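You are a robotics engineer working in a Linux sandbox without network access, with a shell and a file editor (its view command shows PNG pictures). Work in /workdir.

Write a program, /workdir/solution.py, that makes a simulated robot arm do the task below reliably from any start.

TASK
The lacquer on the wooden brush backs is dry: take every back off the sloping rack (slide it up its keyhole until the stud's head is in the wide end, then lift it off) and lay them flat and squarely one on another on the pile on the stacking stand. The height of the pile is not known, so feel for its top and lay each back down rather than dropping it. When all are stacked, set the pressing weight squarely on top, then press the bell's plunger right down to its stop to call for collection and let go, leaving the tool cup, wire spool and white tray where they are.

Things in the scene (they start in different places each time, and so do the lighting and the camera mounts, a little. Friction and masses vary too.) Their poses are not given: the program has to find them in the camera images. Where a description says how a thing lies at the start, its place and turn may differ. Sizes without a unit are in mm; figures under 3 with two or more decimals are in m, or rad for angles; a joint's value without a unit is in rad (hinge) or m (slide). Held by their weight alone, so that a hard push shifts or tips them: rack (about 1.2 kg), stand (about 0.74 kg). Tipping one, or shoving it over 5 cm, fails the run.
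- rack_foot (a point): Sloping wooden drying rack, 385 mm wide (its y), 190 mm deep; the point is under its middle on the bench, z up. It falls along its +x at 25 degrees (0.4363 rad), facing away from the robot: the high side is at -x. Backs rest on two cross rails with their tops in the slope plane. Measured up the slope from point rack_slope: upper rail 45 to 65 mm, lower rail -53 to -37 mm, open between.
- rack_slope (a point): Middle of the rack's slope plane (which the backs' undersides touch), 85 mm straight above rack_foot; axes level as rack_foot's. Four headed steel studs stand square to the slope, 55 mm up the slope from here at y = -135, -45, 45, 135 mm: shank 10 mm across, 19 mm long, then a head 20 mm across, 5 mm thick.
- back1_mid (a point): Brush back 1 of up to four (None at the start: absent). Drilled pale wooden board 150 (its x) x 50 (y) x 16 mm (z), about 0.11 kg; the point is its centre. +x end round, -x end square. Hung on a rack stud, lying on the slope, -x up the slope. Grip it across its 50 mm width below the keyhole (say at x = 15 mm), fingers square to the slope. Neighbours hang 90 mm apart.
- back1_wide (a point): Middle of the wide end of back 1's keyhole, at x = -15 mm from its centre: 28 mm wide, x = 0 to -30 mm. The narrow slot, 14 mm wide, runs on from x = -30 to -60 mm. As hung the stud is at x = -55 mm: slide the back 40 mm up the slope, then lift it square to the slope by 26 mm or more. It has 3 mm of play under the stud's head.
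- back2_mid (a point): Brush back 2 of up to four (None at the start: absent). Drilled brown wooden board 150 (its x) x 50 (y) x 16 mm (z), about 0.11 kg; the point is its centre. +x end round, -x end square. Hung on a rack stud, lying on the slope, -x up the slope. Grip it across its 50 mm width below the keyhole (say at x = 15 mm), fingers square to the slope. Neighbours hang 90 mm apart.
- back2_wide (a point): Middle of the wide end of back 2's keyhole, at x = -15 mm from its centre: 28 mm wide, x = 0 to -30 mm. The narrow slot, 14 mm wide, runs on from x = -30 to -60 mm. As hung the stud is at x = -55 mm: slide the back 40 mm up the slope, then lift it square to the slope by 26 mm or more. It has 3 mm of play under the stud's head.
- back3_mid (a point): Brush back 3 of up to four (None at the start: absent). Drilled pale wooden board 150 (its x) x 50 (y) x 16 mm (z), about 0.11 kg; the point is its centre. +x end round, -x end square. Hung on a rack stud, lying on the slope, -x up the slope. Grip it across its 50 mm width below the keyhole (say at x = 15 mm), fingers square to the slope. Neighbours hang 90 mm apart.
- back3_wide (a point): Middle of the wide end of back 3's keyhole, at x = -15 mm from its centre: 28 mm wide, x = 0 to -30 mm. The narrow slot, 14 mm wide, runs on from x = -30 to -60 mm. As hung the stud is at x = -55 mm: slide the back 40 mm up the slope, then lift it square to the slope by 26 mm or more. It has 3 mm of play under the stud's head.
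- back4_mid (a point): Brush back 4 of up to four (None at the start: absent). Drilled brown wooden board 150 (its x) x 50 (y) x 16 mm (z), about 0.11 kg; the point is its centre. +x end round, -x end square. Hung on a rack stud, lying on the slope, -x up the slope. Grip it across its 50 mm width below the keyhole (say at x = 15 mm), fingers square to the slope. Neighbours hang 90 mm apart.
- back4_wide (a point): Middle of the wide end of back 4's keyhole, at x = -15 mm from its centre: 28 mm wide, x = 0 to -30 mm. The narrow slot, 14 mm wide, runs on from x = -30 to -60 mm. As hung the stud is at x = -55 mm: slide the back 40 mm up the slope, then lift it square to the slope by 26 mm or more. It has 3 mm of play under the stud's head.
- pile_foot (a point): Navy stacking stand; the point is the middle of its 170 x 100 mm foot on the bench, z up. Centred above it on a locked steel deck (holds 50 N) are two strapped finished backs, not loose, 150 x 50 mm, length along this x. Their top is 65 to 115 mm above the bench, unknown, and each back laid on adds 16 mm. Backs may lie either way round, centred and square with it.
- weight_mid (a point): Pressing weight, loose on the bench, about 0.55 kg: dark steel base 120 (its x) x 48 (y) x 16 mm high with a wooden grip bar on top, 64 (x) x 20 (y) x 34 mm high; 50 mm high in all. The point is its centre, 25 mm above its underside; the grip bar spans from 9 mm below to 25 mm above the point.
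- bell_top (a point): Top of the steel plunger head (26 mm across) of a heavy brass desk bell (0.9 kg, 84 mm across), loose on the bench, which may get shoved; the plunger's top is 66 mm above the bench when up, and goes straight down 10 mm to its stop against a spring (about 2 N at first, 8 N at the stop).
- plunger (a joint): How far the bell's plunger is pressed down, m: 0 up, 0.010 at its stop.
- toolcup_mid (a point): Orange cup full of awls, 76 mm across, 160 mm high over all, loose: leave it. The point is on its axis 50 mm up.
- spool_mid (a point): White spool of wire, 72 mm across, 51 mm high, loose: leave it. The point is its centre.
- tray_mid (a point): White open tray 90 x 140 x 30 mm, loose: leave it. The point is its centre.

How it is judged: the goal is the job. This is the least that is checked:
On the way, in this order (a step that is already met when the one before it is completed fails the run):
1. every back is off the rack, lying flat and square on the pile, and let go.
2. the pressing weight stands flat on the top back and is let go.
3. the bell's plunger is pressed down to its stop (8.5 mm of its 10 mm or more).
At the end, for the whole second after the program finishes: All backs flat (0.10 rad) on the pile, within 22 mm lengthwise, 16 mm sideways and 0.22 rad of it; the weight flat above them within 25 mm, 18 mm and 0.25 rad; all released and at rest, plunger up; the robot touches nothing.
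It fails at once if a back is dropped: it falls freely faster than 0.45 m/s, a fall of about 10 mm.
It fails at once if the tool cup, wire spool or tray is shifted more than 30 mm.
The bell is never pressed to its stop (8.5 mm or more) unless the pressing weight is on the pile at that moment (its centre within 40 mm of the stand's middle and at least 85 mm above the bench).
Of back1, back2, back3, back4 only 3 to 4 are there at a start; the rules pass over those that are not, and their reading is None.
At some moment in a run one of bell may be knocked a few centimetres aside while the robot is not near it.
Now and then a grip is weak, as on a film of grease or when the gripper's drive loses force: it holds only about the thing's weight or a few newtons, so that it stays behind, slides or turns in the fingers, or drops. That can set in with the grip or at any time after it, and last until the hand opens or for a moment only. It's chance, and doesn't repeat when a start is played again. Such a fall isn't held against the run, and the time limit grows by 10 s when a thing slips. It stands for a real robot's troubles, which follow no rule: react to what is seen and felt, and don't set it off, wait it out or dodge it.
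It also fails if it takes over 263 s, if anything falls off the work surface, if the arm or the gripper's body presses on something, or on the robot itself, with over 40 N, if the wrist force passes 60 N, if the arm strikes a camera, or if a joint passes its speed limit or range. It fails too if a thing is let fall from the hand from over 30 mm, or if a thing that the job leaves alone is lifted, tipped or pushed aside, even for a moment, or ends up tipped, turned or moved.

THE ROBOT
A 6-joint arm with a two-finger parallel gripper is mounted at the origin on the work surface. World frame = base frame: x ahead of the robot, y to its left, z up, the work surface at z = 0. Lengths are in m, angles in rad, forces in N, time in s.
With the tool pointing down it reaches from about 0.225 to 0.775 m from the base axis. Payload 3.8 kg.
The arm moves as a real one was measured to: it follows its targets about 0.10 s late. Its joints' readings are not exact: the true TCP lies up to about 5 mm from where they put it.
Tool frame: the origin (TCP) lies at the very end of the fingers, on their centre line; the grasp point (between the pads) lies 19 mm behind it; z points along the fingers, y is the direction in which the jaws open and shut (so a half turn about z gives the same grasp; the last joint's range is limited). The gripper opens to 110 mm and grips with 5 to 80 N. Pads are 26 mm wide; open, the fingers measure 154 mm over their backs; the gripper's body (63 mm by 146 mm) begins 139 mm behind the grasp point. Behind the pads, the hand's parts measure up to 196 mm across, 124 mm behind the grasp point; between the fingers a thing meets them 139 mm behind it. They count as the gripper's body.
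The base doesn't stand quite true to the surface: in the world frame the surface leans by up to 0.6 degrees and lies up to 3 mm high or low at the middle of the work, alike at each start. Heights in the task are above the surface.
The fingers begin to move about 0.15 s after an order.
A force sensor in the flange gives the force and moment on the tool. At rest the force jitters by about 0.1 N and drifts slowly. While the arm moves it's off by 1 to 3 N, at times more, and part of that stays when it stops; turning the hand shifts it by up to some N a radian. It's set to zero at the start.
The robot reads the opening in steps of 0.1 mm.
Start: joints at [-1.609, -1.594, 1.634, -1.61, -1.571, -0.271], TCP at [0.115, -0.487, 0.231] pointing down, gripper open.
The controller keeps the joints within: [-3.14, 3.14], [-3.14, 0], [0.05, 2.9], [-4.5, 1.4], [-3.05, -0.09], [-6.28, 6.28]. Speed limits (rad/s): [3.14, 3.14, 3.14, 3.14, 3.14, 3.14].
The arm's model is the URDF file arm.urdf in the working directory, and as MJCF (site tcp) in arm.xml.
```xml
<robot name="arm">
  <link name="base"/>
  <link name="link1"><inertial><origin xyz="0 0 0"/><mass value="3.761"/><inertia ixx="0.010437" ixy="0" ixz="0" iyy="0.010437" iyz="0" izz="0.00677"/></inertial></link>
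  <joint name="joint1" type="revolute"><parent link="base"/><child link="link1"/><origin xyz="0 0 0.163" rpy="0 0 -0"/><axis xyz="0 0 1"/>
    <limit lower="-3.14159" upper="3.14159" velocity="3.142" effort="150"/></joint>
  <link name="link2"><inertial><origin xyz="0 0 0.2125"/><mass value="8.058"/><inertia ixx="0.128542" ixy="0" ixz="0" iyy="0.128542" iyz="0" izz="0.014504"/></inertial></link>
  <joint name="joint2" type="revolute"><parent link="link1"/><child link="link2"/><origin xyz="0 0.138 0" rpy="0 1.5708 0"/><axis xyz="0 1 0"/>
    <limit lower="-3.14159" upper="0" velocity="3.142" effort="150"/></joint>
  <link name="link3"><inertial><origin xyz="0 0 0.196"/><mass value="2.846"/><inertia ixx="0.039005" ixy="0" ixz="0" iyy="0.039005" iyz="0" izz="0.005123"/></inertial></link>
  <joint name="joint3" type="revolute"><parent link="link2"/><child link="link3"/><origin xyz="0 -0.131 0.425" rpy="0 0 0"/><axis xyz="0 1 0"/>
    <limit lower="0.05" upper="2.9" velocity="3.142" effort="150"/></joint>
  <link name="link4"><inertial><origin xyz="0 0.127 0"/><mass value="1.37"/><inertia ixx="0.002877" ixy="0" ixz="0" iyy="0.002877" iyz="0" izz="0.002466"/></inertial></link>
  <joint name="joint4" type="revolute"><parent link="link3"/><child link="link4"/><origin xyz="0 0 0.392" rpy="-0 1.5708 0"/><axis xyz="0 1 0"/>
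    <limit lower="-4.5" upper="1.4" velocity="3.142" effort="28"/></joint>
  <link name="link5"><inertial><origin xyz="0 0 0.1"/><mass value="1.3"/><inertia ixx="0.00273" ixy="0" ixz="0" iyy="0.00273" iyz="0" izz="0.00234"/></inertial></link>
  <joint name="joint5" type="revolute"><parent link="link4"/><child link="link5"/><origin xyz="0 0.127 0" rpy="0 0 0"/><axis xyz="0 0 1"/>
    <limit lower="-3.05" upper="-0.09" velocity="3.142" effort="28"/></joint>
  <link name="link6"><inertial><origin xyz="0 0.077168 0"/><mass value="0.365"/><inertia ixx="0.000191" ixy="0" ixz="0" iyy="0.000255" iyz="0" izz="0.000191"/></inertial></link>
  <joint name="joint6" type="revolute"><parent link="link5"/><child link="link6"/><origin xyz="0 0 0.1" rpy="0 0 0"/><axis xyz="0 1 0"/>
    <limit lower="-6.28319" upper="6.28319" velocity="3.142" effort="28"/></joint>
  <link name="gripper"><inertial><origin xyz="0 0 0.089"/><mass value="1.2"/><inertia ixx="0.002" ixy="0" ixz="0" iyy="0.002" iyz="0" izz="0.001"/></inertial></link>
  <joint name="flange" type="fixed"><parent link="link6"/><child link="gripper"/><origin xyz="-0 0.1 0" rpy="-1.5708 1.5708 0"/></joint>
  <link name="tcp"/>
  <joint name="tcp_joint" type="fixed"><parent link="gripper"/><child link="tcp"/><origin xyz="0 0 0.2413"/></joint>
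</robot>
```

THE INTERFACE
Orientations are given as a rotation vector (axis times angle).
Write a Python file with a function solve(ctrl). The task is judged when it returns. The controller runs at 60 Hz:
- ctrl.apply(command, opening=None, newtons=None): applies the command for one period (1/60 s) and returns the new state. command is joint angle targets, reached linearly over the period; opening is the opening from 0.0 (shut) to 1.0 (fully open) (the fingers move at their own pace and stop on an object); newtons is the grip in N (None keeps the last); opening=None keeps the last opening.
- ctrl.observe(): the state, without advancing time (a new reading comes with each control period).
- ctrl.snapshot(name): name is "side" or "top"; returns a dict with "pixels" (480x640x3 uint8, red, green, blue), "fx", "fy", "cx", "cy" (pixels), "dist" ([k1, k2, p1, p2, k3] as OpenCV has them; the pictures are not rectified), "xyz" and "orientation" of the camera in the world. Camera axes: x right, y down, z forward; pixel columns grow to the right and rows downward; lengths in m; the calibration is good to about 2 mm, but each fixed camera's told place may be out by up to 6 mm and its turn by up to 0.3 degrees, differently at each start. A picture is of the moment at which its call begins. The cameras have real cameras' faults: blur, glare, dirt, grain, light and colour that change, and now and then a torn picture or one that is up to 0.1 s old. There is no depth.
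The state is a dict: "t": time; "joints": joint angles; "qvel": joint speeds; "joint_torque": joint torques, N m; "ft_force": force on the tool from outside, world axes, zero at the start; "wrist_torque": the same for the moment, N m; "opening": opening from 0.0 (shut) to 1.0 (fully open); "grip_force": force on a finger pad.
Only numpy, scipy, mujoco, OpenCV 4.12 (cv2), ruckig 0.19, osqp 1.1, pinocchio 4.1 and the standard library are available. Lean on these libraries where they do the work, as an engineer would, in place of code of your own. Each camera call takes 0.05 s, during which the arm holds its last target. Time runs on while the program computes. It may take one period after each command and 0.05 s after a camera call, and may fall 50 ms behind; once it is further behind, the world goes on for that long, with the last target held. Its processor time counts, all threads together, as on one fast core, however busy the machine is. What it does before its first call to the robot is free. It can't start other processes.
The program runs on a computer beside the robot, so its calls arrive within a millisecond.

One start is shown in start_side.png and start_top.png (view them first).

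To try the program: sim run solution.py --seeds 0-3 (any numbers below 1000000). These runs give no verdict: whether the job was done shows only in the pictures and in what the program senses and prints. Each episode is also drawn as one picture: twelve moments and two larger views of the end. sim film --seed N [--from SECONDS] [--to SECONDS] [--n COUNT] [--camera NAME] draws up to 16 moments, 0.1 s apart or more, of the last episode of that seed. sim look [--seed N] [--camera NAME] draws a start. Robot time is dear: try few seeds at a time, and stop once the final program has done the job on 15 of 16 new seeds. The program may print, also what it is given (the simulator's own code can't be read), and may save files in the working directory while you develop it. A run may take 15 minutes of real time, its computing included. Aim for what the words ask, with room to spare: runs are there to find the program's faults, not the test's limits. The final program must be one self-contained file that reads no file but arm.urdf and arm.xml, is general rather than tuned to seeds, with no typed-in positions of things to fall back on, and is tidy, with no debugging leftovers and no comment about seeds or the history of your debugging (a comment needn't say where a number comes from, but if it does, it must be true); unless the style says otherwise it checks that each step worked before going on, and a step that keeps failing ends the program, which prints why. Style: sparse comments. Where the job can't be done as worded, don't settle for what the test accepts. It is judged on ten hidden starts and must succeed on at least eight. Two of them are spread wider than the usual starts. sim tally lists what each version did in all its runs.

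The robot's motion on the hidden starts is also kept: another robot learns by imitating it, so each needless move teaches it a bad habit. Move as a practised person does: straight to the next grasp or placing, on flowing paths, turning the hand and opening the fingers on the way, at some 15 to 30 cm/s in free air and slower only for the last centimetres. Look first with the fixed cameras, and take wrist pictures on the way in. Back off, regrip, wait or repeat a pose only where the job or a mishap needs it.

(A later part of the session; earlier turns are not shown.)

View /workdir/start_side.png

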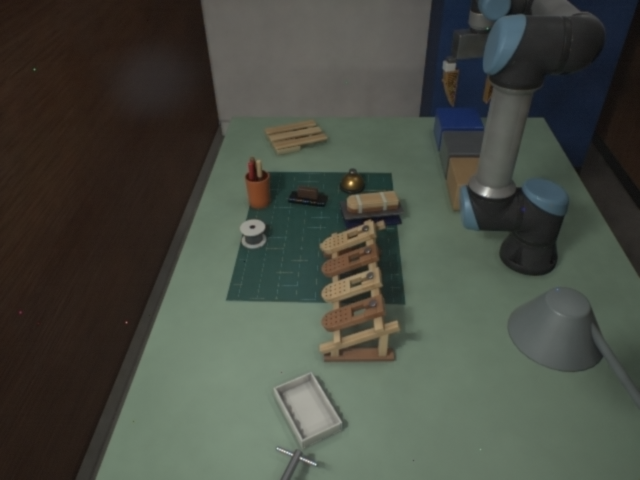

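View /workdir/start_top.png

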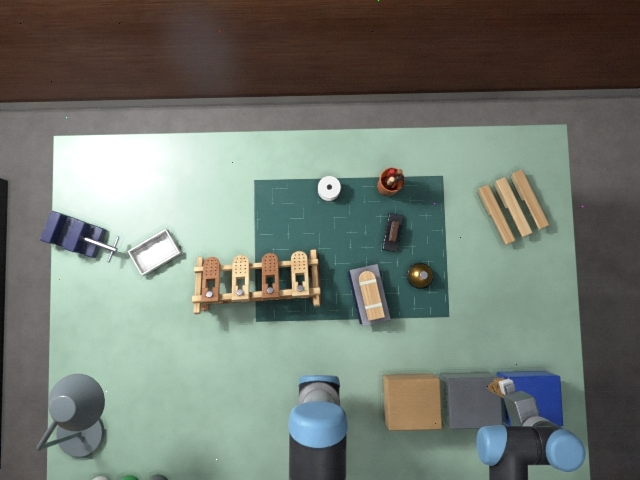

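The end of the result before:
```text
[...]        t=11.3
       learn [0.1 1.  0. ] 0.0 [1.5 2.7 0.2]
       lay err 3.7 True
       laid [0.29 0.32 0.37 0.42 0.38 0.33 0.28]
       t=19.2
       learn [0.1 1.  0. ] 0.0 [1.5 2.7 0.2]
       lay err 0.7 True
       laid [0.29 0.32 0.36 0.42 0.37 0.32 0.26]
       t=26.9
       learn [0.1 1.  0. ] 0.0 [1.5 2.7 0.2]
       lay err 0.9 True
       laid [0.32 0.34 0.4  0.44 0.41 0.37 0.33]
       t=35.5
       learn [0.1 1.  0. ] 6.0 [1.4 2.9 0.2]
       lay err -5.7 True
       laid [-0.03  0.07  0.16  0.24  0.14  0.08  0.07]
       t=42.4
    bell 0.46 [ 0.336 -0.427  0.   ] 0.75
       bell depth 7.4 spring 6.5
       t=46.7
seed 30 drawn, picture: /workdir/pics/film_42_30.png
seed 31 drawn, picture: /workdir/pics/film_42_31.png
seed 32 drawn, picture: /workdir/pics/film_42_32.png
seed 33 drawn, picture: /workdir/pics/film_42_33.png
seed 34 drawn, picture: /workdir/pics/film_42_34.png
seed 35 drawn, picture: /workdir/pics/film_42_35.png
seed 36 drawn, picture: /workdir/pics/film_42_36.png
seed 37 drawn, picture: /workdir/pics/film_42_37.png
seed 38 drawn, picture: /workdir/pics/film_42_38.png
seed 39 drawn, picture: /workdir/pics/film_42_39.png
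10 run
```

```bash
cd /workdir; python3 - <<'E'
import pickle,numpy as np,glob
for s in range(30,40):
    st=pickle.load(open(f'runs/r{s}.pkl','rb'))[0]
    o=[];run=[]
    for x in st:
        g=x['opening']*110
        if (46<g<50.5 and g<47.8 or 48.2<g<50.5 or 16<g<20.5) and x['grip_force']<15: run.append(x)
        else:
            if len(run)>12:o.append('%.1f-%.1f F%.1f g%.1f'%(run[0]['t'],run[-1]['t'],np.median([r['grip_force'] for r in run]),run[len(run)//2]['opening']*110))
            run=[]
    print(s,o)
E
python3 dev/plot.py runs/r30.pkl 4 13; cp dev/p.png dev/p1.png; python3 dev/plot.py runs/r36.pkl 25 34;  cp dev/p.png dev/p2.png; python3 dev/plot.py runs/r32.pkl 4 25; python3 dev/lk.py 48 31:0 31:-1 32:-1 36:-1
```

View /workdir/dev/p1.png

View /workdir/dev/p.png

View /workdir/dev/z1.png

```text
30 []
31 []
32 []
33 []
34 []
35 []
36 []
37 []
38 []
39 []
Traceback (most recent call last):
  File "/workdir/dev/lk.py", line 12, in <module>
    p=sc['pile'][:3,3]+[0,0,.04] if r<60 else (sc['pile'][:3,3]+sc['rack'][:3,3])/2
      ~~~~~~~~~~^^^^^^
TypeError: 'NoneType' object is not subscriptable
```

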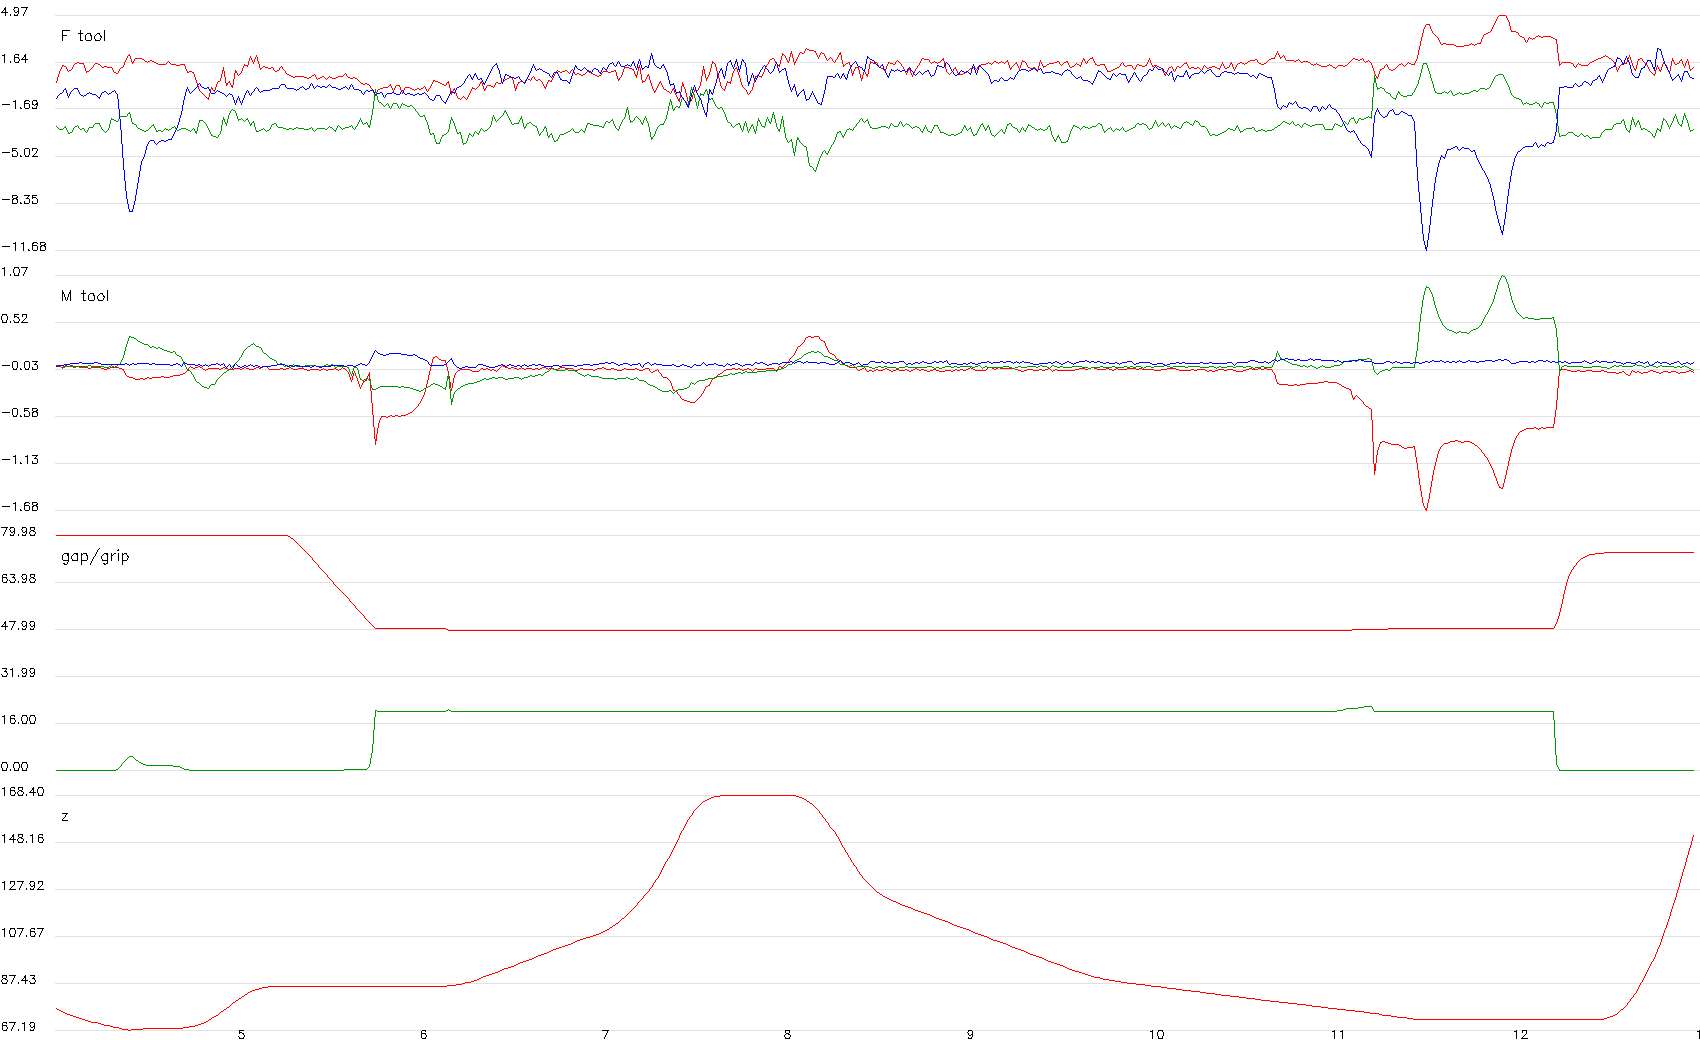

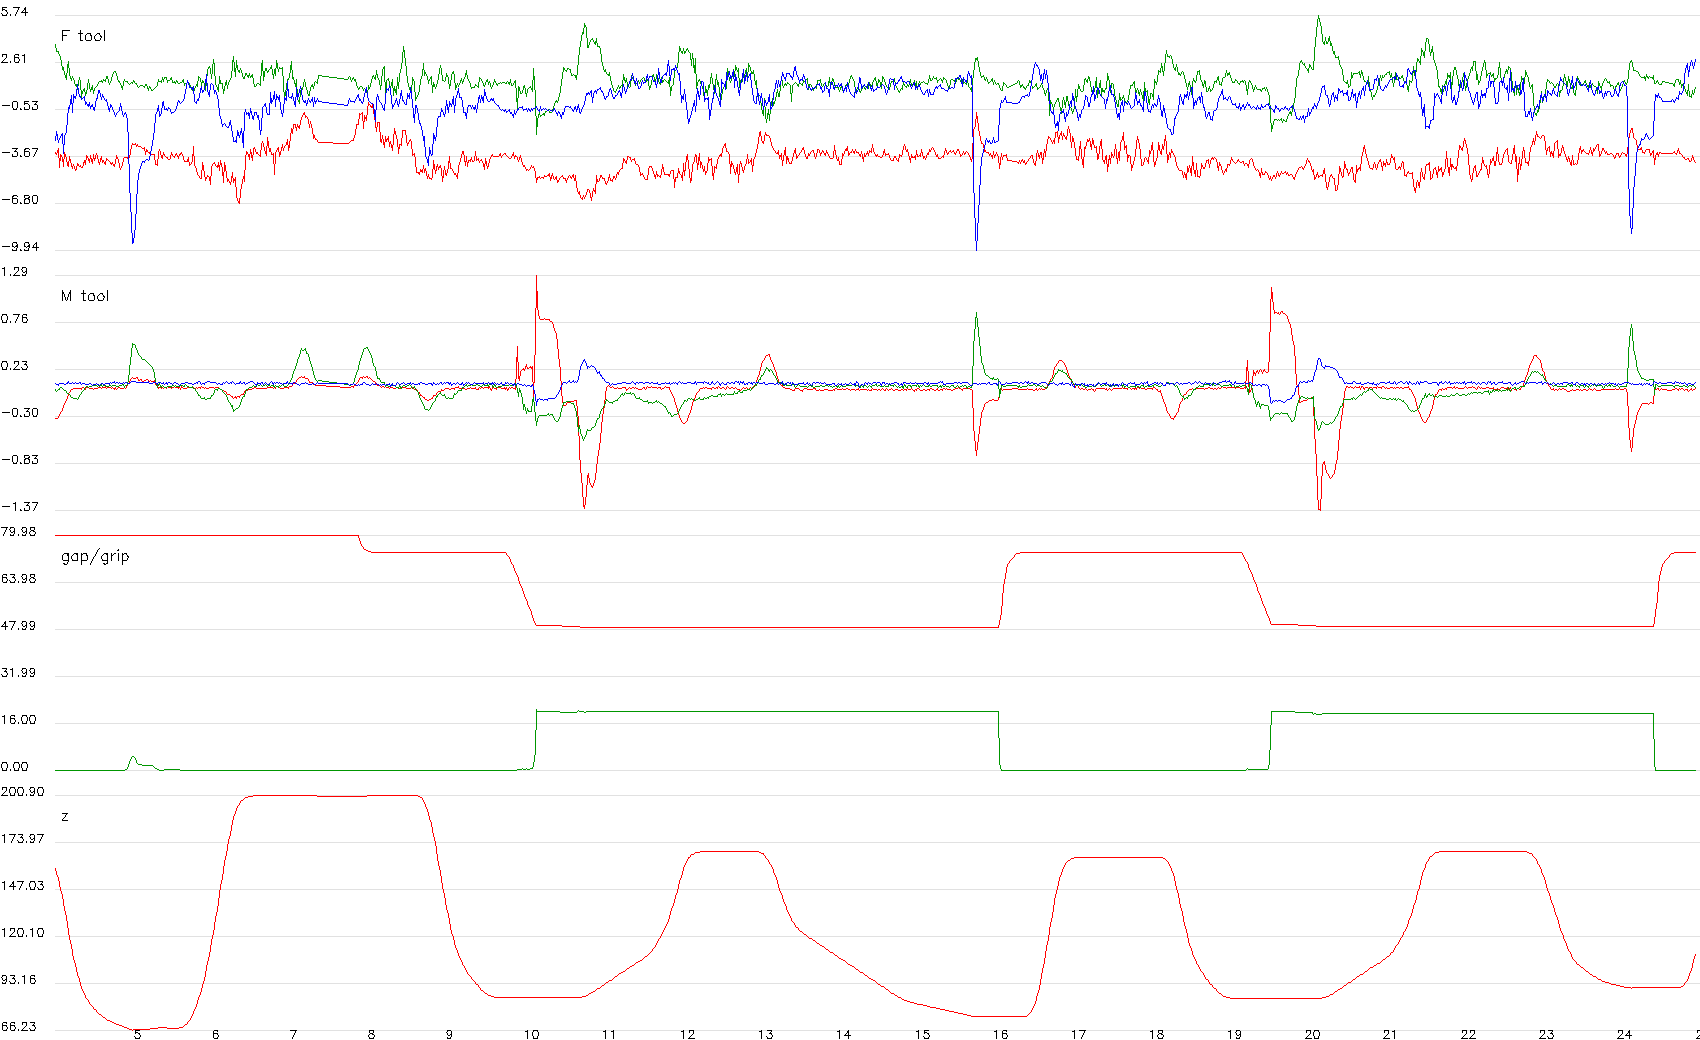

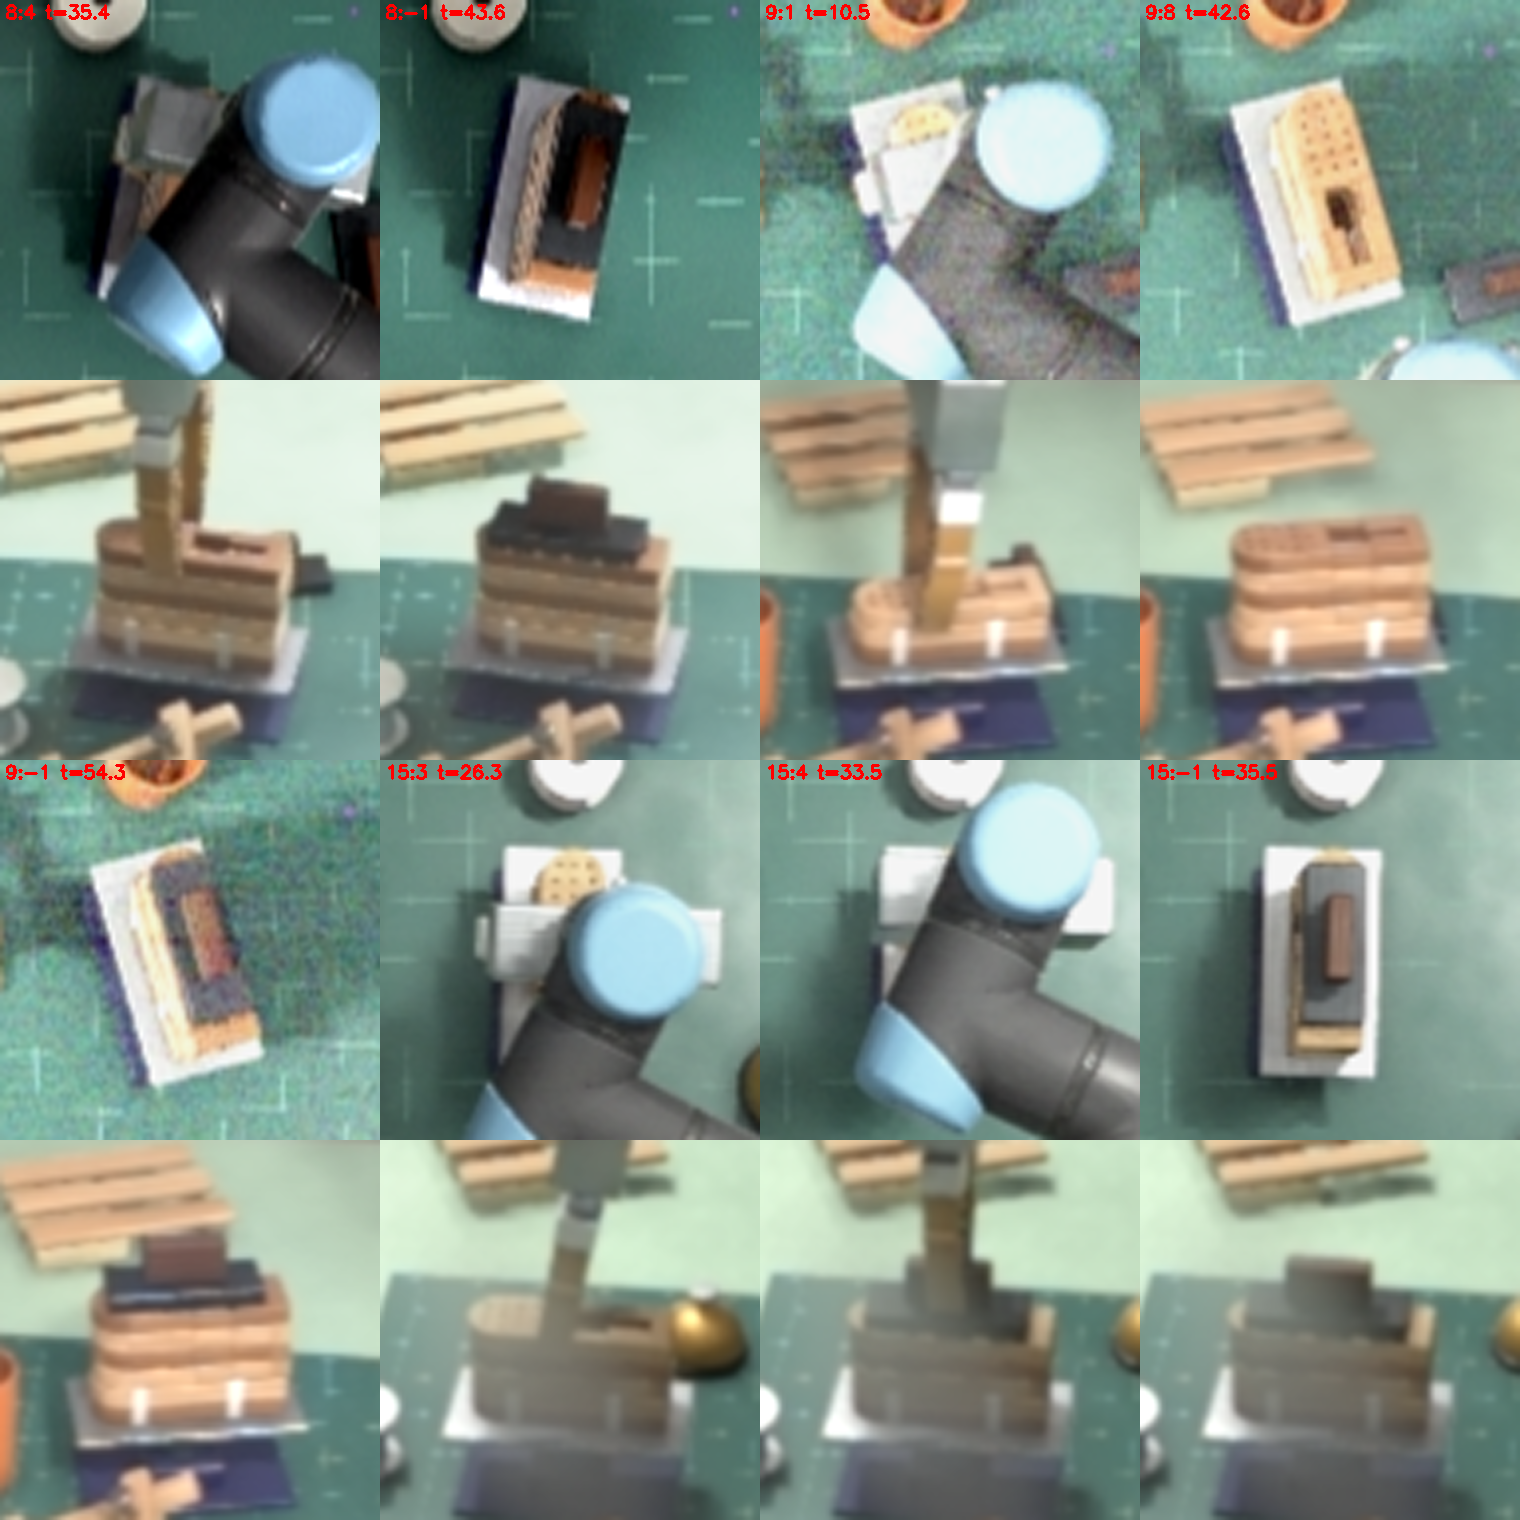

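```bash
cd /workdir; python3 dev/dump.py runs/r32.pkl 19.1 20.7 2; echo;  python3 dev/dump.py runs/r32.pkl 28 29.6 4; python3 dev/lk.py 48 31:1 31:-1 32:-1 36:-1; python3 - <<'E'
import sys,pickle;sys.path.insert(0,'dev')
from lk import *
for s in (32,9,8,30):
  Ls=pickle.load(open(f'runs/r{s}.pkl','rb'))[2];L=Ls[-1];sc=L['scene']
  vs=[View(L['shots'][k::2],sc['shifts'][c]) for k,c in enumerate(('top','side'))]
  E=relative(sc['rack'],fit(RACK,sc['rack'],vs,PLANAR,L['boxes']));print(s,E[:2,3]*1e3,heading(E))
Ls=pickle.load(open(f'runs/r31.pkl','rb'))[2];sc=Ls[1]['scene']
a=np.vstack([crop(Ls[0]['shots'][k::2],sc['shifts'][c],sc['pile'][:3,3],48,380) for k,c in enumerate(('top','side'))])
cv2.imwrite('dev/z1.png',np.hstack([a,cv2.imread('dev/z1.png')[:,380:]]))
E
```

View /workdir/dev/z1.png

```text
19.10 [-4.12  1.21 -0.23] [0.02 0.04 0.06] 74.0 0.0 [511.29 296.4   84.3 ]
19.13 [-4.1   1.39 -0.43] [0.02 0.03 0.06] 74.0 0.0 [511.29 296.4   84.26]
19.17 [-4.02  1.08 -0.16] [0.02 0.04 0.07] 74.0 0.0 [511.29 296.42  84.23]
19.20 [-4.03  1.37 -0.27] [0.01 0.05 0.07] 73.6 0.0 [511.3  296.41  84.24]
19.23 [-4.28  1.39 -0.57] [0.02 0.05 0.08] 72.3 0.0 [511.3  296.4   84.23]
19.27 [-4.25  0.46 -0.08] [0.33 0.01 0.07] 70.5 0.4 [511.29 296.41  84.22]
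19.30 [-3.99  1.37 -0.21] [-0.03  0.06  0.08] 68.3 0.0 [511.31 296.37  84.21]
19.33 [-3.93  1.   -0.4 ] [0.08 0.   0.06] 66.1 0.1 [511.32 296.36  84.22]
19.37 [-4.6   1.02 -0.53] [ 0.16 -0.14  0.06] 63.9 0.2 [511.33 296.35  84.21]
19.40 [-4.58  0.76 -0.27] [ 0.22 -0.16  0.04] 61.6 0.3 [511.36 296.34  84.2 ]
19.43 [-5.07  0.74 -0.55] [ 0.22 -0.21  0.04] 59.3 0.3 [511.37 296.33  84.2 ]
19.47 [-4.9   0.83 -0.45] [ 0.18 -0.17  0.05] 56.9 0.3 [511.38 296.31  84.19]
19.50 [-4.72  0.7  -0.36] [ 0.2  -0.18  0.05] 54.6 0.3 [511.37 296.32  84.19]
19.53 [-4.96  0.52 -0.16] [ 0.21 -0.2   0.04] 52.3 0.4 [511.37 296.32  84.2 ]
19.57 [-5.02 -0.93 -0.38] [ 0.88 -0.35 -0.14] 50.1 10.8 [511.39 296.27  84.18]
19.60 [-4.98 -1.47 -0.62] [ 0.94 -0.3  -0.13] 49.4 19.9 [511.43 296.08  84.17]
19.63 [-5.19 -1.22 -0.3 ] [ 0.87 -0.28 -0.12] 49.4 19.9 [511.42 296.05  84.16]
19.67 [-4.89 -1.21 -0.48] [ 0.86 -0.28 -0.12] 49.4 19.9 [511.43 296.05  84.16]
19.70 [-4.73 -1.2  -0.46] [ 0.88 -0.26 -0.14] 49.4 19.9 [511.42 296.05  84.16]
19.73 [-4.83 -1.2  -0.55] [ 0.86 -0.27 -0.15] 49.4 19.9 [511.42 296.04  84.16]
19.77 [-4.88 -1.37 -0.46] [ 0.84 -0.28 -0.13] 49.4 19.9 [511.43 296.03  84.16]
19.80 [-4.99 -0.96 -0.66] [ 0.78 -0.31 -0.11] 49.4 19.9 [511.44 295.99  84.16]
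19.83 [-4.93 -0.95 -0.4 ] [ 0.67 -0.37 -0.11] 49.4 19.8 [511.46 295.88  84.17]
19.87 [-5.24 -0.03 -0.62] [ 0.47 -0.34 -0.06] 49.4 19.8 [511.44 295.75  84.16]
19.90 [-4.81  1.44 -1.15] [ 0.06 -0.21  0.03] 49.4 19.6 [511.41 295.53  84.17]
19.93 [-4.42  2.37 -1.2 ] [-0.14 -0.11  0.08] 49.3 19.6 [511.33 295.21  84.18]
19.97 [-4.38  2.72 -1.26] [-0.13 -0.08  0.08] 49.3 19.6 [511.27 294.67  84.21]
20.00 [-4.42  2.54 -1.42] [-0.13 -0.1   0.09] 49.3 19.6 [511.21 293.94  84.21]
20.03 [-3.83  2.1  -1.01] [-0.11 -0.09  0.08] 49.3 19.6 [511.15 293.09  84.21]
20.07 [-4.04  2.45 -0.94] [-0.11 -0.11  0.09] 49.3 19.6 [511.09 292.16  84.22]
20.10 [-4.73  2.11 -0.41] [-0.09 -0.1   0.09] 49.3 19.6 [511.03 291.21  84.23]
20.13 [-5.23  3.22 -0.16] [-0.48 -0.32  0.18] 49.0 19.1 [510.92 290.3   84.25]
20.17 [-4.8   5.2  -0.17] [-1.13 -0.43  0.3 ] 48.9 19.0 [510.75 289.52  84.33]
20.20 [-4.98  5.19  0.36] [-1.37 -0.44  0.34] 48.8 19.0 [510.33 288.88  84.44]
20.23 [-5.01  4.07  0.98] [-0.85 -0.36  0.26] 48.8 19.1 [509.66 288.2   84.69]
20.27 [-5.14  4.22  0.54] [-0.88 -0.4   0.27] 48.8 19.1 [508.7  287.61  85.12]
20.30 [-5.93  3.82  0.35] [-0.95 -0.4   0.25] 48.8 19.1 [507.44 287.28  85.69]
20.33 [-5.    3.68 -0.26] [-1.01 -0.38  0.25] 48.8 19.1 [505.87 287.19  86.42]
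20.37 [-5.16  3.17  0.55] [-0.96 -0.36  0.23] 48.8 19.1 [504.12 287.11  87.25]
20.40 [-5.94  2.92  0.37] [-0.87 -0.31  0.22] 48.8 19.1 [502.23 287.1   88.21]
20.43 [-5.39  2.96  0.86] [-0.64 -0.26  0.19] 48.9 19.2 [500.21 287.12  89.18]
20.47 [-4.58  2.33  0.56] [-0.39 -0.2   0.13] 48.9 19.2 [498.13 287.17  90.18]
20.50 [-5.04  1.47  0.37] [-0.16 -0.12  0.1 ] 48.9 19.3 [496.05 287.19  91.2 ]
20.53 [-4.58  1.2   0.41] [ 0.04 -0.11  0.07] 48.9 19.3 [493.94 287.24  92.21]
20.57 [-4.97  0.9   0.04] [ 0.02 -0.11  0.07] 48.9 19.3 [491.83 287.31  93.22]
20.60 [-4.46  1.94  0.43] [ 0.02 -0.1   0.06] 48.9 19.3 [489.75 287.43  94.24]
20.63 [-5.15  1.85  0.24] [ 0.01 -0.1   0.09] 48.9 19.3 [487.65 287.55  95.26]
20.67 [-4.29  1.83 -0.4 ] [ 0.02 -0.1   0.07] 48.9 19.3 [485.57 287.67  96.27]
20.70 [-4.46  1.99  0.61] [ 0.03 -0.07  0.07] 48.9 19.3 [483.52 287.8   97.29]

28.00 [-3.93  1.06 -0.66] [0.01 0.05 0.07] 65.0 0.0 [516.24 376.38  84.17]
28.07 [-3.76  1.04 -0.98] [0.01 0.05 0.07] 60.4 0.0 [516.24 376.39  84.17]
28.13 [-3.96  0.56 -1.13] [0.3  0.04 0.06] 55.8 0.6 [516.23 376.4   84.16]
28.20 [-4.04  0.94 -0.72] [ 0.08 -0.    0.07] 51.1 0.1 [516.26 376.33  84.15]
28.27 [-4.19  0.32 -0.56] [ 0.31 -0.06 -0.02] 47.8 20.0 [516.29 376.28  84.14]
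28.33 [-4.32  0.29 -0.57] [ 0.32 -0.08 -0.01] 47.8 20.0 [516.29 376.27  84.13]
28.40 [-4.24  0.08 -0.61] [ 0.29 -0.08 -0.01] 47.8 20.0 [516.3  376.27  84.15]
28.47 [-4.51  0.58 -0.53] [ 0.22 -0.15  0.  ] 47.8 20.0 [516.31 376.2   84.13]
28.53 [-5.44  1.73 -0.88] [-0.05 -0.27  0.07] 47.8 20.0 [516.22 376.04  84.2 ]
28.60 [-5.93  1.55 -1.23] [-0.04 -0.34  0.07] 47.8 20.0 [515.47 375.69  84.52]
28.67 [-5.54  1.68  0.28] [ 0.03 -0.29  0.08] 47.8 20.0 [513.5  375.31  85.34]
28.73 [-5.6   1.21  0.26] [ 0.04 -0.19  0.08] 47.8 20.0 [510.41 375.1   86.77]
28.80 [-4.72  1.82  0.95] [ 0.03 -0.16  0.09] 47.8 20.0 [506.55 375.22  88.61]
28.87 [-4.41  1.74  0.4 ] [ 0.   -0.12  0.06] 47.8 20.0 [502.44 375.46  90.62]
28.93 [-4.34  1.15  0.68] [ 0.02 -0.14  0.07] 47.8 20.0 [498.26 375.72  92.67]
29.00 [-4.31  1.09  0.6 ] [ 0.02 -0.14  0.07] 47.8 20.0 [494.08 375.97  94.7 ]
29.07 [-4.94  1.46  0.23] [ 0.02 -0.1   0.07] 47.8 20.0 [489.91 376.23  96.73]
29.13 [-4.17  1.38  1.07] [ 0.03 -0.06  0.06] 47.8 20.0 [486.06 376.48  98.77]
29.20 [-4.38  1.46  0.94] [-0.   -0.03  0.07] 47.8 20.0 [483.23 376.68 100.8 ]
29.27 [-4.47  1.01  0.9 ] [ 0.02 -0.04  0.07] 47.8 20.0 [481.9  376.76 102.71]
29.33 [-3.8   1.11  0.9 ] [ 0.03 -0.09  0.08] 47.8 20.0 [481.87 376.74 104.56]
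29.40 [-4.39  1.29  0.78] [ 0.03 -0.13  0.07] 47.8 20.0 [482.54 376.65 106.46]
29.47 [-4.93  1.18  1.87] [ 0.03 -0.14  0.07] 47.8 20.0 [483.57 376.58 108.88]
29.53 [-4.41  1.41  1.06] [ 0.02 -0.14  0.09] 47.8 20.0 [485.18 376.49 112.43]
29.60 [-4.41  1.04  0.82] [ 0.01 -0.13  0.07] 47.8 20.0 [487.43 376.37 117.23]
32 [-0.36654774 -1.91127306] 0.002554841703368276
9 [-0.03992289 -0.0639514 ] 0.0003420017869079411
8 [-1.21169072  0.18889103] 0.002597961396223302
30 [0.01488603 0.12003295] -0.0008048565819925102
```

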